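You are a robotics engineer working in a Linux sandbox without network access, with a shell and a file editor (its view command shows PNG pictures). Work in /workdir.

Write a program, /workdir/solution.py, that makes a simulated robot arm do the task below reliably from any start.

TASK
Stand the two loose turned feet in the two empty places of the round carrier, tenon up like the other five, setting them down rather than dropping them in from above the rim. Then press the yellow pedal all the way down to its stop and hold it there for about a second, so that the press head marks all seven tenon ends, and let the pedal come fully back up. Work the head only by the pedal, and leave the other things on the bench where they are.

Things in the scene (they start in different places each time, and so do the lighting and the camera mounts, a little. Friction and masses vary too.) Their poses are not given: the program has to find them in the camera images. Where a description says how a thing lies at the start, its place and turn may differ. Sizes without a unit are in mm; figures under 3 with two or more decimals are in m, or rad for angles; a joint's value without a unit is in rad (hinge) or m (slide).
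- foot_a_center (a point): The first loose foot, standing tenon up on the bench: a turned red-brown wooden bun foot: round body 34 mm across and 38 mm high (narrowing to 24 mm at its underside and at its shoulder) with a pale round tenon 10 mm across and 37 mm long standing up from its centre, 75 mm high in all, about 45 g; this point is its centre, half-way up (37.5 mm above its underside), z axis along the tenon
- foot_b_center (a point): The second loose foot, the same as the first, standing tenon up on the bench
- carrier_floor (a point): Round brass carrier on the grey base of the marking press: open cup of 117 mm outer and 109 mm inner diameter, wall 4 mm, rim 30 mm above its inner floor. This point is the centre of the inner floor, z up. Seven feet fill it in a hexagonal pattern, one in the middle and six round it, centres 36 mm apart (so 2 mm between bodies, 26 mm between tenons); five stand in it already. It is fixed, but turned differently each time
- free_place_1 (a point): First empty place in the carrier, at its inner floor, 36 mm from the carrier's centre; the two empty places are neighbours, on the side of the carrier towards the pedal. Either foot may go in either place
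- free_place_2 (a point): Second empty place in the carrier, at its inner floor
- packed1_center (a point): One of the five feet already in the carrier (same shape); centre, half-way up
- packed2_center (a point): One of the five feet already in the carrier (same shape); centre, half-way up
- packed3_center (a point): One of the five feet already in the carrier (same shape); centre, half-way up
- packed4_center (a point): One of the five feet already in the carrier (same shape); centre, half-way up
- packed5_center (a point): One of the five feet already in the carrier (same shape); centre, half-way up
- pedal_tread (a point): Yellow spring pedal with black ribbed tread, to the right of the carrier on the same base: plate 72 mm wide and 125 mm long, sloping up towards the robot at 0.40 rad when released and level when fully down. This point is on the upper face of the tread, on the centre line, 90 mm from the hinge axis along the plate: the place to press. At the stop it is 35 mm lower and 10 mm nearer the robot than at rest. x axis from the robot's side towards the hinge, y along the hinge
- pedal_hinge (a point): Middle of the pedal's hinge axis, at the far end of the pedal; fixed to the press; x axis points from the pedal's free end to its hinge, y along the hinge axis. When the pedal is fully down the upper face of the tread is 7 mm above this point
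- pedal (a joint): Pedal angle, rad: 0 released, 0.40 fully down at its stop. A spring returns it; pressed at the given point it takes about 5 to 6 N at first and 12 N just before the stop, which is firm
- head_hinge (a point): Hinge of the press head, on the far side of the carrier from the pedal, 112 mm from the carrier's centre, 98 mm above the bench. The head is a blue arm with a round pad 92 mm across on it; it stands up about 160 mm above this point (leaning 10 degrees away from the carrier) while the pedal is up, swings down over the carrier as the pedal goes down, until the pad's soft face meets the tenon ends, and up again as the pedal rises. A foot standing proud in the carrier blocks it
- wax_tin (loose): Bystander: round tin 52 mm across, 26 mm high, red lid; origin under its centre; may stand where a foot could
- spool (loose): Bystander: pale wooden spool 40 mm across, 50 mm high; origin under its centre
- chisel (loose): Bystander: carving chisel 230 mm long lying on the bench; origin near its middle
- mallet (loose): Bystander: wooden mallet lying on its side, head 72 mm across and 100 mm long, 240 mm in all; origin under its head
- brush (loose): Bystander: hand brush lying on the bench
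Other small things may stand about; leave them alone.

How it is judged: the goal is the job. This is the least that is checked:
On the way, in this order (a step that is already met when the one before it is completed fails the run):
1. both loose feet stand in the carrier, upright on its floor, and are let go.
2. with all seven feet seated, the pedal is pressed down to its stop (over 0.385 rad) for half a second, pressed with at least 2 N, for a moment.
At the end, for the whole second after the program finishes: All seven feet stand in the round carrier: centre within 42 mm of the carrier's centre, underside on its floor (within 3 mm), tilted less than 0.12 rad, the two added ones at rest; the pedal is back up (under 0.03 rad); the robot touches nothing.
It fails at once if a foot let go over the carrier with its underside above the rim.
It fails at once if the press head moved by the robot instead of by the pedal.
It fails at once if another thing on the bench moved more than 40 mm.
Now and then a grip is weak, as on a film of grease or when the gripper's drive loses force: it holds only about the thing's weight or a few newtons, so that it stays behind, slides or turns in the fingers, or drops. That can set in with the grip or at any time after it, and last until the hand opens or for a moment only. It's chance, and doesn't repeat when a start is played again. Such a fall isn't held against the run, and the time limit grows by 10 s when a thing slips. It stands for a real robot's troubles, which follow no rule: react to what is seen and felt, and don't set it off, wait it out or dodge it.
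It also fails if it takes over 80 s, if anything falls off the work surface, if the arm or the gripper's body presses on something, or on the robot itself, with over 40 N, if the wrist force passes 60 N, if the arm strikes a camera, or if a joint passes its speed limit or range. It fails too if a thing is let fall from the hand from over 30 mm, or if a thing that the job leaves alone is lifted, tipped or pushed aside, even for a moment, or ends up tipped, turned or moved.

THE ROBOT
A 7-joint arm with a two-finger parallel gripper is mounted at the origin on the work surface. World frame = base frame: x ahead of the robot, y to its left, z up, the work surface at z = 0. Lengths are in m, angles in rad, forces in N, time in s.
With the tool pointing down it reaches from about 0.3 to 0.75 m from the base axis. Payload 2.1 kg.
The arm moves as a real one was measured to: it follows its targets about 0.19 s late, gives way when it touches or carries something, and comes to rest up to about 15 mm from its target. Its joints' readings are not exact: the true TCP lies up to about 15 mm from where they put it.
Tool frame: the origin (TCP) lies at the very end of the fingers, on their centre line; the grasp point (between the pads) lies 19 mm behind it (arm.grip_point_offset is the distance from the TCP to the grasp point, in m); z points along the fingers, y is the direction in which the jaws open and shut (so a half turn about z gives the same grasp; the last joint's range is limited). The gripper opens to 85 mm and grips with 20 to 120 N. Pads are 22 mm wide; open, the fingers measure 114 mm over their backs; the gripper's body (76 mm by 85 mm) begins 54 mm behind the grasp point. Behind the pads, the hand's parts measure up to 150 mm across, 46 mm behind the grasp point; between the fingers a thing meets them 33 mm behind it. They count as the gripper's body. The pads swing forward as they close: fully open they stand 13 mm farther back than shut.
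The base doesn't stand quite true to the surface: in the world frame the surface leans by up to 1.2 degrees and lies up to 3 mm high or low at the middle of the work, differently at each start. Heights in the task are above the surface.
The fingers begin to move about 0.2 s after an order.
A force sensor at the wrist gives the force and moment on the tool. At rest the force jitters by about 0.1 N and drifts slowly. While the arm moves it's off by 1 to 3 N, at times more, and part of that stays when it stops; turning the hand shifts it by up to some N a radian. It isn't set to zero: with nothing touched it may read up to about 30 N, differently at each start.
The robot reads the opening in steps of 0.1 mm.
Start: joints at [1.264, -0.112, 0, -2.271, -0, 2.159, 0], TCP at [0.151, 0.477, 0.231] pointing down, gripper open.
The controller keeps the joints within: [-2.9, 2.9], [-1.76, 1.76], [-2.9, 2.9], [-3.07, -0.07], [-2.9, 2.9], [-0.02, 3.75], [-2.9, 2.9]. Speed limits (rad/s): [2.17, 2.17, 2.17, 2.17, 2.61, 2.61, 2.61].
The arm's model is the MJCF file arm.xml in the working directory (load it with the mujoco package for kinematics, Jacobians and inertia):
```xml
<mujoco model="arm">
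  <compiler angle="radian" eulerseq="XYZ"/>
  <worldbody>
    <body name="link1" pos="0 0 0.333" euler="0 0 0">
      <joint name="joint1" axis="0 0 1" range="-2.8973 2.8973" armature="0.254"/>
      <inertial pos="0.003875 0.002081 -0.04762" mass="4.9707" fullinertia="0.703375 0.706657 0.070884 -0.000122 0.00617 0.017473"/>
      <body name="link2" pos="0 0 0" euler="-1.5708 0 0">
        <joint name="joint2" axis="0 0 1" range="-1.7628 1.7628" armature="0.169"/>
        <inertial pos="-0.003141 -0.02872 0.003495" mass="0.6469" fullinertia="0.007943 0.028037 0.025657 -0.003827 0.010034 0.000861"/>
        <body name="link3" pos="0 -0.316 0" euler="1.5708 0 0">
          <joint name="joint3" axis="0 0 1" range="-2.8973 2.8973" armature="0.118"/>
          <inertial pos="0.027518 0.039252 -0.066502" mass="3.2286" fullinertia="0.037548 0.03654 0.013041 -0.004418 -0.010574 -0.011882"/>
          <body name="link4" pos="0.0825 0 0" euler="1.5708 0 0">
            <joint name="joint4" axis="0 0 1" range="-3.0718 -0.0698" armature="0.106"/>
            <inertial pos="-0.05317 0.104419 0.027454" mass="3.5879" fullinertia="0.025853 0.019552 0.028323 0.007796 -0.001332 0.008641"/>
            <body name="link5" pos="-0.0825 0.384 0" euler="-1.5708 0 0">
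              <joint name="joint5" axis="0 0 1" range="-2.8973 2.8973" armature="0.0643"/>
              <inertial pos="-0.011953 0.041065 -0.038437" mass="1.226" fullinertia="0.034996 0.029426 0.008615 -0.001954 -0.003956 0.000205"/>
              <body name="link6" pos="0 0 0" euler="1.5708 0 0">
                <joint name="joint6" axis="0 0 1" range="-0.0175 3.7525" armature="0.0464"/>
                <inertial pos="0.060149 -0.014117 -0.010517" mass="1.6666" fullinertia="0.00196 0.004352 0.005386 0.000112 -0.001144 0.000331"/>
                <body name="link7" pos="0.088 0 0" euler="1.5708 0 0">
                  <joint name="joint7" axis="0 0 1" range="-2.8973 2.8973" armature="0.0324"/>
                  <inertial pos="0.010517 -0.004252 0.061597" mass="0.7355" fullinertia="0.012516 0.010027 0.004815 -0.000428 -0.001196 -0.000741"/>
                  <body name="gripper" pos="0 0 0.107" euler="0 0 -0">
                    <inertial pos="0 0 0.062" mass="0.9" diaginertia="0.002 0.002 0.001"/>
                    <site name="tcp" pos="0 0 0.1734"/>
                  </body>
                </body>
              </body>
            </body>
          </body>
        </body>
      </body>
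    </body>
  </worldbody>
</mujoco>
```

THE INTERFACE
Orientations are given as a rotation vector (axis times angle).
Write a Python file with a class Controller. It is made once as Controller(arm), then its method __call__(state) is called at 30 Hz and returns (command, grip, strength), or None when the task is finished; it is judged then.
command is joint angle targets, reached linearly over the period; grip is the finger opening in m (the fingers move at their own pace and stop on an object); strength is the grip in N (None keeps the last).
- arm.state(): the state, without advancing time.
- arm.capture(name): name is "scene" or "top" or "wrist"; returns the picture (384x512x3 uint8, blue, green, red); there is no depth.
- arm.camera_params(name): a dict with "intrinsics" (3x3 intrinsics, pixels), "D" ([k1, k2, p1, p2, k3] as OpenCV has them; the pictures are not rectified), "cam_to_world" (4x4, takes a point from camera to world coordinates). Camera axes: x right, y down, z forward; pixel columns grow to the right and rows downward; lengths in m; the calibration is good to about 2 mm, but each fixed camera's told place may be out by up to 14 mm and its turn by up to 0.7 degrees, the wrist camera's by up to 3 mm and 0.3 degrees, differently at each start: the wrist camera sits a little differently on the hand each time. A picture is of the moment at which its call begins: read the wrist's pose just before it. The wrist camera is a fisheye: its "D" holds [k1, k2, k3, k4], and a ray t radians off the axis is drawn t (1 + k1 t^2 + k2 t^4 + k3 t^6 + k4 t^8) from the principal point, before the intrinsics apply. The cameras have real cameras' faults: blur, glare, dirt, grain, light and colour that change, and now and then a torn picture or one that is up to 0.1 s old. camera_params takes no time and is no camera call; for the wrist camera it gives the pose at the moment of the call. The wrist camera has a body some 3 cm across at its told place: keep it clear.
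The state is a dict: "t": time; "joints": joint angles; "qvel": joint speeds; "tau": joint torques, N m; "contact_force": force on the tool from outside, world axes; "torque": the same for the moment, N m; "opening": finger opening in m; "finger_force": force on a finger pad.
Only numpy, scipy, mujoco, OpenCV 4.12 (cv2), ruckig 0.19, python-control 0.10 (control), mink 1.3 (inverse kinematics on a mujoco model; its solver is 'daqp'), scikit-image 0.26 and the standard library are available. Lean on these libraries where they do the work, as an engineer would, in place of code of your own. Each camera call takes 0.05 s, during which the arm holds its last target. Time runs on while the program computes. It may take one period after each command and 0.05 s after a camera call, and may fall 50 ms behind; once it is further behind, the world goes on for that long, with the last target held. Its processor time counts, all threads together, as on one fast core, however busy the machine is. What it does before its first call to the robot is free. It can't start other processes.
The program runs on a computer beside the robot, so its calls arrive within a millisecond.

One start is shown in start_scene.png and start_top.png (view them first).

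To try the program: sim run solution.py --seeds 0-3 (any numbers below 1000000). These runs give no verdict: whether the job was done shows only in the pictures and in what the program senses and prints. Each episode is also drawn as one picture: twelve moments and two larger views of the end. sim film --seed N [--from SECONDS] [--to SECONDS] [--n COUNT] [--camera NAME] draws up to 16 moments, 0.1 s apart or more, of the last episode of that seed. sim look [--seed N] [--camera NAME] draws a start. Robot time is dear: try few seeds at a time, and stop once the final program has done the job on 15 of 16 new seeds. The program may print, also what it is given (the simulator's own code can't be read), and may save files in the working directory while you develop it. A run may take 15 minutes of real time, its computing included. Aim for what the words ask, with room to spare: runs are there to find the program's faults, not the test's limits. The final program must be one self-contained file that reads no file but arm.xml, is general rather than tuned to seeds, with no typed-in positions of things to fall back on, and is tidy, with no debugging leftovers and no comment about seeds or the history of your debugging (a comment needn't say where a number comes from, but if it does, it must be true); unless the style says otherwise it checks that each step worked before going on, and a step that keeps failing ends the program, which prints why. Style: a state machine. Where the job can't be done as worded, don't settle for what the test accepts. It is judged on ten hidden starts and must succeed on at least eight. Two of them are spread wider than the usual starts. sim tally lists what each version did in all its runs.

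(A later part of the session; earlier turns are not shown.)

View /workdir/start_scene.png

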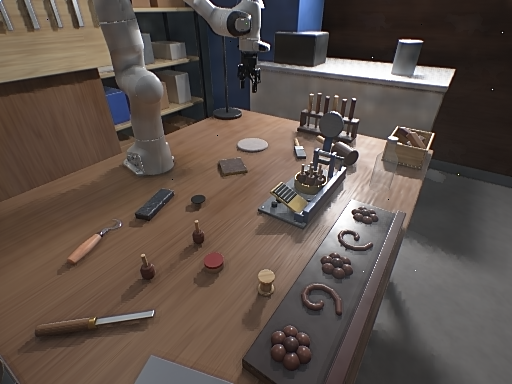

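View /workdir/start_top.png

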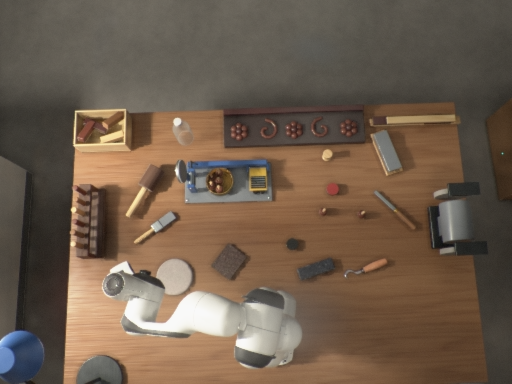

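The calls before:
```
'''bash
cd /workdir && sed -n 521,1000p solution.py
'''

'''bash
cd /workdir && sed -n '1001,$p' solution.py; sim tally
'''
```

```text

    def parts(self, floor, spin, tilt, offsets, places):
        """Cup, mouth, then the bodies and the tenons of the feet in the given places."""
        rot = lean(tilt)
        feet = [Foot(floor + rot @ np.r_[xy, WAIST], rot).parts()
                for xy in (self.pattern(spin) + offsets)[places]]
        return ([floor + CUP @ rot.T, floor + CUP_MOUTH @ rot.T]
                + [foot[0] for foot in feet] + [foot[1] for foot in feet])

    def shape(self, shift=0.0):
        return self.parts(self.floor + shift, self.spin, self.tilt, self.offsets, self.filled)

    def acquire(self, view):
        """Finds the rim near its rough place, and the turn that puts five feet on red."""
        self.floor[:2] += best_shift(view, self.shape()[:2], 0.045, 0.0015)[0]
        spins = np.arange(0, 2 * np.pi, 0.05)
        red = [np.nansum([view.redness(self.floor + np.r_[xy, 0] + SHOULDER)
                          for xy in self.pattern(spin)[3:]]) for spin in spins]
        self.spin = spins[np.argmax(red)]

    def fit(self, view):
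        """Fits the pose and each foot's small offset; true if the outlines bear it out."""
        def shape(x):
            offsets = self.offsets.copy()
            offsets[self.filled] = x[6:].reshape(-1, 2)
            return self.parts(x[:3], x[3], x[4:6], offsets, self.filled)

        start = np.r_[self.floor, self.spin, self.tilt, np.zeros(10),
                      self.offsets[self.filled[5:]].ravel()]
        spread = np.r_[0.005, 0.005, 0.008, 0.1, 0.02, 0.02, np.full(len(start) - 6, 0.001)]

        # The feet come first, as the rim's two close edges are easily taken for each other.
        starts = [np.r_[view.raised(self.floor + 0.04 * UP, rise) - 0.04 * UP, start[3:6]]
                  for rise in (0, -0.01, 0.01)]
        pose, _ = fit_best([view], lambda x: shape(np.r_[x, start[6:]])[2:], starts, spread[:6],
                           (7, 5, 3, 2))
        x, support = fit_outline([view], shape, np.r_[pose, start[6:]], spread, (3, 2, 2))
        if support[1] < 0.45 or np.median(support[2:]) < 0.45:
            return False
        self.floor, self.spin, self.tilt = x[:3], x[3], x[4:6]
        self.offsets[self.filled] = x[6:].reshape(-1, 2)
        return True

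    def centre_on(self, view):
        """Moves the model to where a close view shows it; true if the outlines bear it out."""
        spread = [0.003, 0.003, 0.001]
        shift, _ = fit_outline([view], lambda x: self.shape(x)[2:], np.zeros(3), spread, (6, 4, 3))
        shift, support = fit_outline([view], self.shape, shift, spread, (2.5, 2))
        good = np.median(support) > 0.45 and np.linalg.norm(shift) < 0.008
        if good:
            self.floor = self.floor + shift
        return good

    def free(self):
        return [place for place in (1, 2) if place not in self.filled]

    def point(self, place):
        return self.floor + lean(self.tilt)[:, :2] @ (self.pattern(self.spin) + self.offsets)[place]

    def aim(self, place):
        """The point of an empty place that has the most room from its neighbours and the wall."""
        spots = self.pattern(self.spin) + self.offsets
        span = np.arange(-5, 5.1, 0.25) * MM
        tries = spots[place] + np.array(list(itertools.product(span, span)))
        gaps = np.linalg.norm(tries[:, None] - np.delete(spots, place, 0), axis=2) - 34 * MM
        gaps = np.c_[gaps, 37.5 * MM - np.linalg.norm(tries, axis=1)]
        best = tries[np.exp(-gaps / MM).sum(1).argmin()]
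        return self.floor + lean(self.tilt)[:, :2] @ best

    def take_in(self, views, place):
        """Marks the place as filled if the views show a foot seated in it."""
        seat = Foot(self.point(place) + WAIST * UP, lean(self.tilt))
        height_spread = 0.001 if len(views) == 1 else 0.006
        foot, support = seat.shifted(views[-1], 0.004)[1].refined(views, height_spread, 0.04)
        off = seat.rot.T @ (foot.base - self.point(place))
        if (foot.is_real(views[-1], support) and np.linalg.norm(off[:2]) < 0.007
                and off[2] < 0.007 and foot.axis @ seat.axis > np.cos(0.1)):
            self.offsets[place] += off[:2]
            self.filled.append(place)


def pedal_axes(yaw, angle):
    """Axes of the pedal's plate when it is pressed down by the given angle."""
    return turn(yaw) @ Rotation.from_rotvec([0, PEDAL_TRAVEL - angle, 0]).as_matrix()


def find_pedal(view, carrier, yaw, reach):
    """The hinge from the carrier's floor and the yaw of the pedal; None if it is not seen up."""
    def hinge(x):
        return lean(carrier.tilt) @ turn(x[3]) @ HINGE + x[:3]

    def shape(x):
        return [carrier.floor + hinge(x) + part @ pedal_axes(x[3], 0).T for part in (PLATE, TREAD)]

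    view = view.hue_only()  # leaves out the tread's ribs
    tries = []
    for angle in yaw + np.arange(-reach, reach + 0.01, 0.025):
        shift, score = best_shift(view, shape(np.r_[0, 0, 0, angle]), 0.006, 0.0015)
        tries.append((score, np.r_[shift, 0, angle]))
    start = max(tries, key=lambda scored: scored[0])[1]
    x, support = fit_outline([view], shape, start, [0.003, 0.003, 0.001, 0.05], (4, 3, 2, 2))
    return (hinge(x), x[3]) if support[1] > 0.55 else None


def tool_axes(yaw, pitch=0.0):
    """The tool pointing down with its x axis at the yaw, then pitched about the jaws' axis."""
    return turn(yaw) @ np.diag([1.0, -1.0, -1.0]) @ lean([pitch, 0])


def ease(phase):
    """Minimum-jerk progress from 0 to 1."""
    return phase**3 * (10 - 15 * phase + 6 * phase**2)


def within_reach(pos):
    radius = np.linalg.norm(pos[:2])
    return np.r_[pos[:2] * np.clip(radius, 0.33, 0.75) / radius, pos[2]]


def bearing(pos):
    return np.arctan2(pos[1], pos[0])


def wrap_near(angle, centre):
    return centre + (angle - centre + np.pi) % (2 * np.pi) - np.pi


def grip_point(foot, rot):
    """The TCP for a grip on the tenon with the tool's axes at rot."""
    return foot.base + 0.057 * foot.axis + 0.007 * rot[:, 2]


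class GiveUp(Exception):
    """The job cannot go on; the message says why."""


class Controller:
    MAX_FAILURES = 5

    def __init__(self, arm):
        self.arm = arm
        self.servo = Servo()
        self.map = BenchMap()
        self.state = None
        self.pos = self.yaw = None  # the tool's target, with pitch, grip and load
        self.pitch, self.grip, self.load = 0.0, 0.085, 0.0
        self.mount_error = np.zeros(3)
        self.hand_lean = np.zeros(3)
        self.commanded_lean = np.zeros(3)
        self.carrier = self.hinge = self.press_yaw = None
        self.hints = []  # rough places of loose feet
        self.searched = []  # places already viewed in the search for a lost foot
        self.foot = None  # the foot about to be gripped
        self.held = None  # the held foot, in the tool frame
        self.bench_height = None  # where the first foot stood
        self.put_down = None  # TCP, yaw and pitch for putting a fallen foot down again
        self.place = None
        self.seated_by_touch = False
        self.grip_faltered = False
        self.failures = Counter()
        self.machine = self.run()

    def __call__(self, state):
        self.state = state
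        self.grip_faltered |= self.held is not None and self.grip_is_weak()
        try:
            next(self.machine)
        except StopIteration:
            return None
        self.commanded_lean += 0.15 * (self.hand_lean - self.commanded_lean)
        rot = self.correction(self.pos, self.commanded_lean).T @ tool_axes(self.yaw, self.pitch)
        return self.servo.command(state, self.pos, rot, self.load), self.grip, STRENGTH

    def run(self):
        self.pos, rot = self.tool()
        self.yaw = bearing(rot[:, 0])
        step = self.survey
        try:
            while step is not None:
                print(f"{self.state['t']:5.1f} s  {step.__name__}")
                step = yield from step()
            print("Done: seven feet in the carrier, pedal pressed and back up.")
        except GiveUp as reason:
            print(f"Giving up: {reason}.")

    def failed(self, reason):
        print(f"         {reason}")
        self.failures[reason] += 1
        if self.failures[reason] >= self.MAX_FAILURES:
            raise GiveUp(f"{reason} ({self.MAX_FAILURES} times)")

    def sidestep(self):
        """A small shift of viewpoint that changes with each failure, against glare and dirt."""
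        return (0.0, 0.015, -0.015)[self.failures.total() % 3]

    # Sensing

    @staticmethod
    def correction(pos, hand_lean):
        """Rotation from the hand's orientation as the joints tell it to the true one."""
        return Rotation.from_rotvec(turn(bearing(pos)) @ hand_lean).as_matrix()

    def tool(self, state=None):
        pos, rot = self.servo.forward((state or self.state)["joints"])
        return pos, self.correction(pos, self.hand_lean) @ rot

    def hand_is_empty(self):
        return self.state["opening"] < EMPTY

    def grip_is_weak(self):
        return self.state["finger_force"] < 0.4 * STRENGTH

    def bench(self):
        if self.bench_height is None:
            return self.carrier.floor[2] - FLOOR_HEIGHT
        return self.bench_height

    def press_point(self, x, y, z):
        return self.carrier.floor + turn(self.press_yaw) @ np.array([x, y, z])

    def in_press_axes(self, points):
        """The x and y of points from the carrier's centre; y runs from the pedal to the head."""
        offsets = points[..., :2] - self.carrier.floor[:2]
        return np.moveaxis(offsets @ turn(self.press_yaw)[:2, :2], -1, 0)

    def picture(self, name):
        """The median of three pictures, which drops a torn one and some of the grain."""
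        first = self.arm.capture(name)
        state, params = self.arm.state(), self.arm.camera_params(name)
        stack = np.sort([first, self.arm.capture(name), self.arm.capture(name)], 0)
        return stack[1], params, state

    def fixed_view(self, name):
        image, params, _ = self.picture(name)
        return View(image, params, fisheye=False)

    def wrist_view(self, shot=None):
        image, params, state = shot or self.picture("wrist")
        pos, rot = self.tool(state)
        fix = self.correction(pos, self.hand_lean)
        camera = params["cam_to_world"].copy()
        camera[:3, 3] = pos + fix @ (camera[:3, 3] - pos) - rot @ self.mount_error
        camera[:3, :3] = fix @ camera[:3, :3]
        view = View(image, {**params, "cam_to_world": camera}, fisheye=True)
        view.tool = (pos, rot)
        view.hide(hand_parts(pos, rot, state["opening"]))
        return view

    def calibrate_mount(self):
        """Finds how the wrist camera sits from the tips of the wide open fingers."""
        view = self.wrist_view()
        pos, rot = view.tool
        half = self.state["opening"] / MM / 2
        pads = [box((-11, 11), side * np.array([half, half + 7.5]), (-13, -50)) for side in (-1, 1)]
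        backs = [box((-11, 25), side * np.array([half + 4, 80]), (-24, -60)) for side in (-1, 1)]
        backs.append(box((-11, 25), (-80, 80), (-52, -70)))

        def shape(x):
            return [pos + (x + pad) @ rot.T for pad in pads]

        view.hidden[:] = 0
        view.hide([pos + back @ rot.T for back in backs])
        start = rot.T @ np.r_[best_shift(view, shape(np.zeros(3)), 0.006, 0.0005)[0], 0]
        error, support = fit_outline([view], shape, start, [0.003] * 3, (4, 3, 2, 2))
        if support.min() > 0.5:
            self.mount_error = error
        return support.min() > 0.5

    def spot_feet(self, count):
        """Rough places of loose feet from the fixed cameras, the likeliest first."""
        top, scene = self.fixed_view("top"), self.fixed_view("scene")
        above, aslant = (self.map.foot_likeness(view, self.bench()) for view in (top, scene))
        score = above + np.sqrt(above * cv2.dilate(aslant, np.ones((13, 13))))
        x, y = self.in_press_axes(self.map.xy)
        score[(x > -0.1) & (y > -0.24) | (self.map.tops > 0.1)] *= 0.3
        score[self.map.not_loose_foot(top, self.bench()) | self.out_of_bounds(self.map.xy)] = 0
        return self.map.peaks(score, count)

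    def out_of_bounds(self, points):
        """True in the carrier, and on the side where the head stands in the hand's way."""
        x, y = self.in_press_axes(points)
        return (np.hypot(x, y) < 0.065) | (y > np.where(x < -0.15, 0.1, 0.02))

    def find_foot(self, view, near, reach):
        """The loose foot in a wrist view that is nearest to a place and within reach of it."""
        score = self.map.red_spots(view, self.bench())
        far = np.linalg.norm(self.map.xy - near, axis=2) > reach
        score[far | self.out_of_bounds(self.map.xy)] = 0
        spots = self.map.peaks(score, 4)
        for xy in sorted(spots, key=lambda spot: np.linalg.norm(spot - near)):
            foot = Foot.recognise(view, np.r_[xy, self.bench() + WAIST])
            if foot is not None:
                return foot
        return None

    def look_in_hand(self, view):
        """Follows the held foot if it has slid in the fingers, and masks it in the view."""
        pos, rot = view.tool

        def shape(waist):
            return Foot(pos + rot @ waist, rot @ self.held.rot).parts()

        before = self.held.waist
        fits = [fit_outline([view], lambda x: shape(x)[:1], before + slide * UP,
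                            [0.001, 0.001, 0.004]) for slide in (0, 0.008, 0.016, 0.024)]
        merits = [support[0] - 30 * abs(waist - before)[0] - 4 * abs(waist - before)[2]
                  - (waist[2] < before[2] - 0.005) for waist, support in fits]
        waist = fits[np.argmax(merits)][0]
        if max(merits) > 0.4 and (self.grip_faltered or waist[2] > before[2] + 0.008):
            self.held = Foot(waist * [1, 0, 1], self.held.rot)
        view.hide(shape(self.held.waist))

    # Planning

    def clearance(self, pos, rot):
        """Least height of the hand's body over the press and the things on the bench."""
        corners = pos + HAND_CORNERS @ rot.T
        x, y = self.in_press_axes(corners)
        tops = self.map.tops[self.map.cells(corners)]
        tops[(abs(x) < 0.14) & (abs(y + 0.04) < 0.22)] = 0.02
        tops[(abs(x - 0.09) < 0.04) & (abs(y + 0.04) < 0.2)] = 0.05
        tops[(abs(x) < 0.08) & (abs(y + 0.165) < 0.06) | (np.hypot(x, y) < 0.08)] = 0.095
        tops[(abs(x) < 0.13) & (abs(y - 0.14) < 0.06)] = 0.28
        for hint in self.hints:
            tops[np.linalg.norm(corners[:, :2] - hint, axis=1) < 0.05] = 0.08
        return (corners[:, 2] - self.bench() - tops).min()

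    def can_reach(self, pos, yaw, pitch):
        """True if the tool can pitch over and come down there, clear of limits and wrist lock."""
        if abs(yaw - bearing(pos)) > 2.75:
            return False
        q = np.array([bearing(pos), 0.2, 0, -2.1, 0, 2.3, bearing(pos) - yaw])
        high = np.r_[pos[:2], self.carrier.floor[2] + TRAVEL_HEIGHT]
        for goal, share in ((high, 0), (high, 0.35), (high, 0.7), (high, 1), (pos, 1)):
            q = self.servo.inverse(goal, tool_axes(yaw, share * pitch), q, 6)
            if (np.linalg.norm(self.servo.forward(q)[0] - goal) > 0.001 or q[5] > 2.88
                    or q[3] > -0.6 or np.abs(q[:, None] - self.servo.limits).min() < 0.06):
                return False
        return True

    def free_spot(self, near):
        """A roomy spot of bare bench, close to a place and at an easy reach."""
        merit = (np.minimum(self.map.room, 0.08) - 0.1 * np.linalg.norm(self.map.xy - near, axis=2)
                 - np.maximum(abs(self.map.radius - 0.5) - 0.05, 0))
        merit[self.in_press_axes(self.map.xy)[1] > -0.15] = -np.inf
        return np.r_[self.map.xy[np.unravel_index(merit.argmax(), merit.shape)], self.bench()]

    def plan_put_down(self, held, spot):
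        """The roomiest way to stand a held foot on a spot. A little lean will right itself."""
        upright = np.arctan2(held.axis[0], -held.axis[2])
        pitch = np.clip(upright, -MAX_PITCH, MAX_PITCH)
        options = []
        for yaw in bearing(spot) + np.arange(-2.4, 2.5, 0.4):
            rot = tool_axes(yaw, pitch)
            lowest = (np.vstack(held.parts()) @ rot.T)[:, 2].min()
            pos = spot - np.r_[(rot @ held.waist)[:2], lowest]
            merit = (min(self.clearance(pos, rot), 0.02) - 0.002 * abs(yaw - bearing(spot))
                     - 0.08 * abs(upright - pitch))
            options.append((merit, (pos, yaw, pitch)))
        options.sort(key=lambda option: -option[0])
        return next((option for option in options if self.can_reach(*option[1])), None)

    def plan_rescue(self, foot):
        """Yaw and pitch for gripping a fallen foot, and the pose for putting it down."""
        spot = self.free_spot(foot.waist[:2])
        plans = []
        for side, tilt in itertools.product((1, -1), (0.7, 0.45, 0.25, 0.0)):
            yaw = wrap_near(bearing(-side * foot.axis), bearing(foot.waist))
            rot = tool_axes(yaw, side * tilt)
            pos = grip_point(foot, rot)
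            if self.can_reach(pos, yaw, side * tilt):
                option = self.plan_put_down(foot.seen_from(pos, rot), spot)
                if option is not None:
                    merit = (option[0] + 2 * min(self.clearance(pos, rot), 0.01)
                             - 0.004 * abs(yaw - bearing(pos)))
                    plans.append((merit, yaw, side * tilt, option[1]))
        if not plans:
            raise GiveUp("the fallen foot lies where the hand cannot take it")
        return max(plans, key=lambda plan: plan[0])[1:]

    # Moving

    def wait(self, seconds):
        for _ in range(round(seconds / DT)):
            yield

    def settle(self, tolerance=0.003, limit=0.9):
        yield from self.wait(0.17)
        for _ in range(round(limit / DT)):
            if (np.abs(self.state["qvel"]).max() < 0.008
                    and np.linalg.norm(self.tool()[0] - self.pos) < tolerance):
                return
            yield

    def move(self, pos, yaw=None, pitch=None, via=(), speed=0.5, accel=1.3, abort=None):
        """Moves smoothly along a Bezier curve; returns false if abort() brought it to a stop."""
        curve = BPoly(np.array([self.pos, *via, pos])[:, None], [0, 1])
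        start = np.array([self.yaw, self.pitch])
        swing = np.array([self.yaw if yaw is None else yaw,
                          self.pitch if pitch is None else pitch]) - start
        shares = ease(np.linspace(0, 1, 13))
        joints = [self.servo.inverse(self.pos, tool_axes(*start), self.state["joints"])]
        for share in shares[1:]:
            joints.append(self.servo.inverse(curve(share), tool_axes(*(start + share * swing)),
                                             joints[-1], 3))
        joint_time = 12 * (np.abs(np.diff(joints, axis=0)) / JOINT_SPEED).max()
        steps = np.linalg.norm(np.diff(curve(shares), axis=0), axis=1)
        duration = max(12 * steps.max() / speed, joint_time, np.sqrt(5.8 * steps.sum() / accel),
                       1.2 * np.sqrt(abs(swing[1])), 0.2)
        phase, rate, stopping = 0.0, 1.0, False
        while phase < 1 and rate > 0:
            stopping = stopping or (abort is not None and abort())
            rate -= stopping * DT / 0.3
            phase = min(phase + max(rate, 0) * DT / duration, 1)
            share = ease(phase)
            self.pos = curve(share)
            self.yaw, self.pitch = start + share * swing
            yield
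        return not stopping

    def travel(self, pos, yaw):
        """Moves over the things on the bench with the tool upright, rising first if need be."""
        clear = self.carrier.floor[2] + 0.115
        if self.pos[2] < clear - 0.02 or abs(self.pitch) > 0.01:
            yield from self.move(np.r_[self.pos[:2], max(clear, self.pos[2])])
        if abs(self.pitch) > 0.01:
            yield from self.move(self.pos, pitch=0.0)
        yield from self.move(pos, yaw, 0.0)
        yield from self.settle()

    def look_from(self, xy, height, ahead, yaw=None):
        """A wrist view with the TCP above the bench and ahead of a place, clear of the head."""
        yaw = bearing(xy) if yaw is None else yaw
        pos = np.r_[xy, self.bench() + height] + turn(yaw) @ [ahead, self.sidestep(), 0]
        pos = within_reach(pos)
        x, y = self.in_press_axes(pos)
        if x > -0.2 and y > -0.02:
            pos = self.press_point(x, -0.02, pos[2] - self.carrier.floor[2])
        yield from self.travel(pos, yaw)
        return self.wrist_view()

    def over_carrier(self, y, height):
        return within_reach(self.press_point(0.04 + self.sidestep() / 2, y + self.sidestep(), height))

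    def look_at_carrier(self, y=-0.035):
        yield from self.travel(self.over_carrier(y, 0.125), self.press_yaw)
        return self.wrist_view()

    def tare(self):
        readings = []
        for _ in range(4):
            readings.append(self.state["contact_force"])
            yield
        return np.mean(readings, 0)

    def set_fingers(self, opening):
        self.grip = opening
        yield from self.wait(0.3)
        for _ in range(round(0.8 / DT)):
            before = self.state["opening"]
            yield
            if abs(self.state["opening"] - before) < 0.2 * MM:
                return

    def let_go(self, opening):
        self.held = None
        yield from self.set_fingers(opening)

    def lower_until_touch(self, height):
        """Lowers the tool to a contact expected at a TCP height, yielding sideways.

        Returns how far above that height the tool came to rest.
        """
        zero = yield from self.tare()
        force, speed, start = np.zeros(3), 0.0, self.pos.copy()
        while self.pos[2] > height - 0.022 and not self.hand_is_empty():
            force += 0.5 * (self.state["contact_force"] - zero - force)
            left = self.tool()[0][2] - height
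            if force[2] > (9.0 if left > 0.006 else 4.5) or left < -0.015:
                break
```

```text
            speed = min(speed + 0.2 * DT, np.clip(0.014 + 1.2 * left, 0.014, 0.04),
                        0.04 if force[2] < 2 else 0.014)
            sideways = np.zeros(2)
            if force[2] > 0.7 and left > 0.006:
                sideways = np.clip(0.004 * (force[:2] - np.clip(force[:2], -1, 1)), -0.01, 0.01)
            self.pos = self.pos + DT * np.r_[sideways, -speed]
            self.load = 0.5 * max(force[2] - 1, 0)
            self.pos[:2] = np.clip(self.pos[:2], start[:2] - 0.006, start[:2] + 0.006)
            yield
        self.load = 0.0
        reached = self.tool()[0][2]
        yield from self.move(np.r_[self.pos[:2], max(self.pos[2], reached - 0.0005)], accel=0.4)
        return reached - height

    def come_down_round_tenon(self):
        goal = grip_point(self.foot, tool_axes(self.yaw, self.pitch))
        zero = self.state["contact_force"]
        yield from self.move(goal, speed=0.12,
                             abort=lambda: (self.state["contact_force"] - zero)[2] > 6)
        yield from self.settle(0.001, 0.4)

    def feel_for_bench(self):
        """Comes down round a level tenon, taking its height from where the fingers touch."""
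        goal = grip_point(self.foot, tool_axes(self.yaw, self.pitch))
        gap = 0.017 - 0.007 * np.cos(self.pitch) - 0.011 * abs(np.sin(self.pitch))
        higher = yield from self.lower_until_touch(goal[2] - gap)
        self.foot = Foot(self.foot.waist + higher * UP, self.foot.rot)
        yield from self.move(goal + (higher - gap + 0.0035) * UP, speed=0.06)
        yield from self.settle(0.001, 0.2)

    def pick_up(self):
        """Shuts the fingers on the tenon and lifts the foot; true if the grip serves.

        If the grip is weak, or the foot has slid far or may have swung in it, it is put back.
        """
        yield from self.set_fingers(0.0)
        if not EMPTY < self.state["opening"] < 0.014:
            return False
        self.held, self.grip_faltered = self.foot.seen_from(*self.tool()), False
        start, hang = self.pos.copy(), self.held.base[2]
        top = np.r_[start[:2], self.carrier.floor[2] + TRAVEL_HEIGHT]
        good = yield from self.move(top, accel=0.6, abort=self.grip_is_weak)
        if self.foot.upright and not self.grip_is_weak():
            if not good:
                yield from self.move(top, accel=0.6, abort=self.grip_is_weak)
            yield from self.settle()
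            self.look_in_hand(self.wrist_view())
            good = not self.grip_is_weak() and self.held.base[2] < FOOT_HEIGHT - 0.012
        if not good and not self.hand_is_empty():
            lower = self.held.base[2] - hang if self.foot.upright else 0.02
            yield from self.move(np.r_[start[:2], min(self.pos[2], start[2] + lower + 0.02)])
            yield from self.lower_until_touch(start[2] + lower / 2)
        return good

    def look_again(self, reason, xy):
        """Opens the hand after a failed step and goes back to where the foot should be."""
        self.failed(reason)
        in_carrier = np.hypot(*self.in_press_axes(xy)) < 0.1
        yield from self.let_go(RELEASE if in_carrier else 0.03)
        self.seated_by_touch = False
        if in_carrier:
            return self.check_carrier
        self.hints.insert(0, xy[:2])
        return self.seek_foot

    # States

    def survey(self):
        """Calibrates the wrist camera and finds the press and the feet from afar."""
        yield
        if not self.calibrate_mount():
            self.failed("the fingertips were not found in the wrist picture")
            yield from self.move(self.pos, self.yaw - 0.2)
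            yield from self.settle()
            return self.survey
        top = self.fixed_view("top")
        centre, self.press_yaw = self.map.find_press(top)
        self.map.chart_things(top)
        self.carrier = Carrier(np.r_[centre, FLOOR_HEIGHT])
        self.hints = self.spot_feet(2)
        self.grip = OPEN
        round_the_head = [self.press_point(-0.25, 0.1, 0.3), self.press_point(-0.15, -0.1, 0.26)]
        yield from self.move(self.over_carrier(-0.065, 0.23), self.press_yaw,
                             via=round_the_head, speed=0.6)
        yield from self.settle()
        return self.measure_press

    def measure_press(self):
        """Measures carrier and pedal. Views from two heights also give the hand's lean."""
        carrier = self.carrier
        high_shot = self.picture("wrist")
        high = self.wrist_view(high_shot)
        carrier.acquire(high)
        if carrier.fit(high):
            from_high = carrier.floor.copy()
            low = yield from self.look_at_carrier(-0.065)
            if carrier.fit(low):
                path = low.tool[0] - high.tool[0]
                swing = np.cross(from_high - carrier.floor, path) / (path @ path)
                self.hand_lean = turn(-bearing(self.pos)) @ np.clip(swing, -0.05, 0.05) * [1, 1, 0]
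                high = self.wrist_view(high_shot)
                pedal = carrier.fit(high) and find_pedal(high, carrier, self.press_yaw, 0.15)
                if pedal:
                    self.hinge, self.press_yaw = pedal
                    return self.seek_foot
        self.failed("the carrier and the pedal were not made out")
        self.hand_lean = np.zeros(3)
        self.carrier = Carrier(np.r_[carrier.floor[:2], FLOOR_HEIGHT])
        yield from self.travel(self.over_carrier(-0.065, 0.23), self.press_yaw)
        return self.measure_press

    def seek_foot(self):
        """Looks closely at the next rough place, and measures the foot that is there."""
        if not self.hints:
            return self.search_bench
        hint = self.hints.pop(0)
        self.grip = OPEN
        first = yield from self.look_from(hint, 0.15, 0.06)
        self.foot = self.find_foot(first, hint, 0.08)
        if self.foot is None:
            print("         no foot there")
            return self.search_bench
        if not self.foot.upright:
            return self.grasp_fallen
        return self.measure_foot

    def measure_foot(self):
        """Measures an upright foot from two places at one height, for the parallax."""
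        base = self.foot.base
        above = np.r_[base[:2], max(base[2], self.bench() - 0.005) + 0.102]
        ahead = np.clip(0.75 - np.linalg.norm(base[:2]), 0.015, 0.08)
        views = []
        for offset in ([ahead, -np.sqrt(0.08**2 - ahead**2), 0], [0.006, 0, 0]):
            yield from self.move(above + turn(self.yaw) @ offset)
            yield from self.settle()
            views.append(self.wrist_view())
        foot = Foot(self.foot.waist, lean(self.carrier.tilt)).shifted(views[0], 0.006)[1]
        foot, _ = foot.refined(views)
        self.foot, support = Foot(foot.waist, lean(self.carrier.tilt)).refined(views[1:], 0.0005)
        if not self.foot.is_real(views[1], support):
            return (yield from self.look_again("the foot was not made out", base))
        self.grip = APPROACH
        self.map.forget(self.foot.base[:2])
        if self.bench_height is None:
            self.bench_height = self.foot.base[2]
        return self.grasp

    def search_bench(self):
        """Searches for a foot from high up: here first, then where the fixed cameras suggest."""
        self.grip = OPEN
        places = [self.pos[:2] - 0.05 * turn(self.yaw)[:2, 0]] if not self.searched else []
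        places += [] if places else self.hints + self.spot_feet(6)
        places += [self.press_point(-0.12, -0.15, 0)[:2], self.press_point(-0.1, -0.4, 0)[:2]]
        fresh = [xy for xy in places
                 if all(np.linalg.norm(xy - seen) > 0.1 for seen in self.searched)]
        if not fresh or len(self.searched) > 6:
            raise GiveUp("no loose foot can be found within reach")
        self.searched.append(fresh[0])
        view = yield from self.look_from(fresh[0], 0.29, 0.03)
        foot = self.find_foot(view, fresh[0], 0.35)
        if foot is None:
            return self.search_bench
        self.searched = []
        self.failed("a foot had to be searched for")
        others = [hint for hint in self.hints if np.linalg.norm(hint - foot.waist[:2]) > 0.055]
        self.hints = [foot.waist[:2]] + others
        return self.seek_foot

    def grasp(self):
        """Grips the upright foot by its tenon, lifts it and checks that it came along."""
        yield from self.come_down_round_tenon()
        if (yield from self.pick_up()):
            return self.carry
        return (yield from self.look_again("the grip on the foot failed", self.foot.waist))

    def grasp_fallen(self):
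        """Grips a fallen foot by its tenon, with the hand tilted so that it can be stood up."""
        self.grip = 0.03
        foot = self.foot.levelled()
        yaw, pitch, self.put_down = self.plan_rescue(foot)
        tenon = foot.waist + 0.03 * foot.axis - turn(yaw) @ [0, 0.02, 0]
        view = yield from self.look_from(tenon[:2], 0.125, 0.065, yaw)
        foot, support = foot.shifted(view, 0.012)[1].refined([view], 0.003, 0.06)
        if not foot.is_real(view, support):
            return (yield from self.look_again("the foot was not made out", self.foot.waist))
        self.foot = foot.levelled()
        yaw = wrap_near(2 * bearing(foot.axis), 2 * yaw) / 2
        goal = grip_point(self.foot, tool_axes(yaw, pitch))
        self.grip = 0.024
        yield from self.move(np.r_[goal[:2], self.pos[2]], yaw, pitch)
        yield from self.move(goal + 0.022 * UP, speed=0.25)
        yield from self.settle(0.001, 0.3)
        if abs(self.foot.axis[2]) < 0.01:
            yield from self.feel_for_bench()
        else:
            yield from self.come_down_round_tenon()
        if (yield from self.pick_up()):
            return self.stand_up
        return (yield from self.look_again("the grip on the fallen foot failed", self.foot.waist))

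    def stand_up(self):
        """Takes the fallen foot to a free spot, turns it upright and sets it down."""
        pos, yaw, pitch = self.put_down
        above = np.r_[pos[:2], self.pos[2]]
        for goal in ((self.pos, None, 0.0), (above, yaw, 0.0), (above, yaw, pitch),
                     (pos + 0.02 * UP, yaw, pitch)):
            if not (yield from self.move(*goal, accel=0.9, abort=self.hand_is_empty)):
                return (yield from self.look_again("the foot was dropped", self.pos))
        yield from self.settle(limit=0.2)
        yield from self.lower_until_touch(pos[2])
        base = self.pos + tool_axes(yaw, pitch) @ self.held.base
        return (yield from self.look_again("a fallen foot had to be stood up", base))

    def carry(self):
        """Carries the foot round the pedal to just above an empty place, the far one first."""
        carrier = self.carrier
        self.place = max(carrier.free(), key=lambda k: self.in_press_axes(carrier.point(k))[0])
        goal = carrier.aim(self.place) - tool_axes(self.press_yaw) @ self.held.base
        height = max(TRAVEL_HEIGHT, FOOT_HEIGHT + 0.008 + self.held.base[2])
        via = [self.press_point(-0.2, -0.17, height), self.press_point(-0.09, -0.11, height)]
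        if np.hypot(*self.in_press_axes(self.pos)) < 0.1:
            via = []
        over = np.r_[goal[:2], carrier.floor[2] + height]
        if ((yield from self.move(over, self.press_yaw, via=via, speed=0.45, accel=0.9,
                                  abort=self.hand_is_empty))
                and (yield from self.move(goal + 0.048 * UP, accel=0.7, abort=self.hand_is_empty))):
            return self.insert
        return (yield from self.look_again("the foot was dropped", self.pos))

    def insert(self):
        """Lines the foot up with its place, lowers it to the floor and lets go."""
        stops = []
        while True:
            yield from self.settle()
            if self.hand_is_empty():
                return (yield from self.look_again("the foot was dropped", self.pos))
            view = self.wrist_view()
            self.look_in_hand(view)
            self.carrier.centre_on(view)
            goal = self.carrier.aim(self.place) - view.tool[1] @ self.held.base
            yield from self.move(goal + 0.04 * UP, speed=0.06)
            yield from self.settle(0.001, 0.3)
            short = yield from self.lower_until_touch(goal[2])
            if self.hand_is_empty():
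                return (yield from self.look_again("the foot was dropped", self.pos))
            # Two stops at one height well below the rim mean that the foot hangs lower than seen.
            if short < 0.008 or (short < 0.018 and any(abs(self.pos[2] - z) < 0.002 for z in stops)):
                break
            self.failed("the foot did not go down to the floor")
            stops.append(self.pos[2])
            yield from self.move(np.r_[self.pos[:2], goal[2] + 0.048], speed=0.1)
        self.seated_by_touch = short < 0.008 and not self.grip_faltered
        yield from self.let_go(RELEASE)
        return self.check_carrier

    def check_carrier(self):
        """Checks that one more foot stands in the carrier, and if not, where it is."""
        carrier = self.carrier
        yield from self.move(np.r_[self.pos[:2], max(self.pos[2], carrier.floor[2] + 0.1)],
                             speed=0.15)
        self.grip = OPEN
        views = [] if self.seated_by_touch else [(yield from self.look_at_carrier(-0.1))]
        views.append((yield from self.look_at_carrier()))
        before = len(carrier.filled)
        if not carrier.fit(views[-1]):
            self.failed("the feet in the carrier do not stand as they should")
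            return self.check_carrier
        for place in carrier.free():
            if len(carrier.filled) == before:
                carrier.take_in(views, place)
        if len(carrier.filled) > before:
            return self.seek_foot if carrier.free() else self.press_pedal
        self.failed("no new foot is seated in the carrier")
        if self.seated_by_touch:
            self.seated_by_touch = False
            return self.check_carrier
        return self.find_stray(views)

    def find_stray(self, views):
        """Chooses how to take a foot that is perched or leaning in the gap, if one is there."""
        seated = self.carrier.shape()[2 + len(self.carrier.filled):]
        for view in views:
            view.hide(seated)
        for place, height in itertools.product(self.carrier.free(), (0.025, 0.045)):
            foot = Foot.recognise(views[-1], self.carrier.point(place) + height * UP, (0.4, 0.9))
            if foot is not None:
                self.foot, support = foot.refined(views, 0.012, 0.1)
                if self.foot.is_real(views[0], support):
                    return self.grasp_perched if self.foot.upright else self.grasp_fallen
        return self.search_bench

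    def grasp_perched(self):
        """Goes over an upright foot that stands proud in the carrier."""
        self.grip = RELEASE
        yield from self.move(self.foot.base + 0.09 * UP)
        yield from self.settle(0.001)
        return self.grasp

    def fingertip_on_pedal(self, angle):
        """The TCP when the near edge of the shut fingertips is on the tread."""
        tread = self.hinge + pedal_axes(self.press_yaw, angle) @ [-0.098, 0, 0.007]
        return self.carrier.floor + tread + turn(self.press_yaw) @ [0.011, 0, 0]

    def follow_pedal(self, speed, force):
        """Moves the target down the tread's arc, and lets the arm bear the spring's force."""
        up, down = self.fingertip_on_pedal(0), self.fingertip_on_pedal(PEDAL_TRAVEL)
        height = max(self.pos[2] - speed * DT, down[2] - 0.04)
        angle = PEDAL_TRAVEL * np.clip((up[2] - height) / (up[2] - down[2]), 0, 1)
        self.pos = np.r_[self.fingertip_on_pedal(angle)[:2], height]
        self.load += 0.2 * (np.clip(0.85 * force - 1, 0, PEDAL_FORCE) - self.load)

    def press_pedal(self):
        """Presses the pedal until it is firm at the end of its stroke, holds it and lets it up."""
        up, down = self.fingertip_on_pedal(0), self.fingertip_on_pedal(PEDAL_TRAVEL)
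        self.grip = 0.0
        yield from self.move(up + 0.014 * UP, via=[np.r_[up[:2], self.pos[2]]])
        yield from self.settle()
        zero = yield from self.tare()
        touched, firm, deadline = None, [], self.state["t"] + 7
        while len(firm) * DT < HOLD_TIME and self.state["t"] < deadline:
            force = (self.state["contact_force"] - zero)[2]
            self.follow_pedal(np.clip(0.003 * (STOP_FORCE - force), -0.02, 0.025), force)
            height = self.tool()[0][2]
            if touched is None and force > 3.5:
                touched = height
            still = force > STOP_FORCE - 4 and np.ptp(firm + [height]) < 0.0012
            firm = firm + [height] if still else []
            yield
        at_stop = len(firm) * DT >= HOLD_TIME and touched - firm[-1] > 0.82 * (up - down)[2]
        while self.pos[2] < up[2] + 0.014:
            self.follow_pedal(-0.04, (self.state["contact_force"] - zero)[2])
            yield
        self.load = 0.0
        if at_stop:
            return self.check_end
        self.failed("the pedal did not reach its stop")
        return self.press_pedal

    def check_end(self):
        """Draws back and checks that the pedal is up and that the seven feet still stand."""
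        self.grip = OPEN
        yield from self.move(self.over_carrier(-0.09, 0.21), via=[self.pos + 0.08 * UP])
        yield from self.settle()
        view = self.wrist_view()
        if self.carrier.fit(view) and find_pedal(view, self.carrier, self.press_yaw, 0.025):
            return None
        self.failed("the pedal was not seen up beside the full carrier")
        return self.check_end
version 1, dev/probe0.py: 2 runs, on seeds 0-1; peak wrist force 0 N, highest fall 0 mm, largest shift of a thing to be left alone 0 mm
version 2, dev/probe1.py: 2 runs, on seeds 0-1; peak wrist force 1 N, highest fall 0 mm, largest shift of a thing to be left alone 0 mm
version 3, dev/probe0.py: 14 runs, on seeds 2-15; peak wrist force 0 N, highest fall 0 mm, largest shift of a thing to be left alone 0 mm
version 4, dev/run.py: 1 runs, on seeds 0; peak wrist force 40 N, highest fall 0 mm, largest shift of a thing to be left alone 0 mm
version 5, dev/run.py: 1 runs, on seeds 0; peak wrist force 24 N, highest fall 0 mm, largest shift of a thing to be left alone 0 mm
version 6, dev/run.py: 4 runs, on seeds 0-3; peak wrist force 24 N, highest fall 0 mm, largest shift of a thing to be left alone 0 mm
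version 7, dev/run.py: 4 runs, on seeds 4-7; peak wrist force 24 N, highest fall 0 mm, largest shift of a thing to be left alone 0 mm
version 8, dev/tip.py: 2 runs, on seeds 4-5; peak wrist force 24 N, highest fall 0 mm, largest shift of a thing to be left alone 0 mm
version 9, dev/tip.py: 4 runs, on seeds 8-11; peak wrist force 24 N, highest fall 0 mm, largest shift of a thing to be left alone 18 mm
version 10, dev/acc_lean.py: 1 runs, on seeds 12; peak wrist force 24 N, highest fall 4 mm, largest shift of a thing to be left alone 0 mm
version 11, dev/acc_base.py: 1 runs, on seeds 13; peak wrist force 23 N, highest fall 4 mm, largest shift of a thing to be left alone 0 mm
version 12, dev/acc_far.py: 1 runs, on seeds 14; peak wrist force 24 N, highest fall 9 mm, largest shift of a thing to be left alone 0 mm
The program as it stands hasn't run.
```

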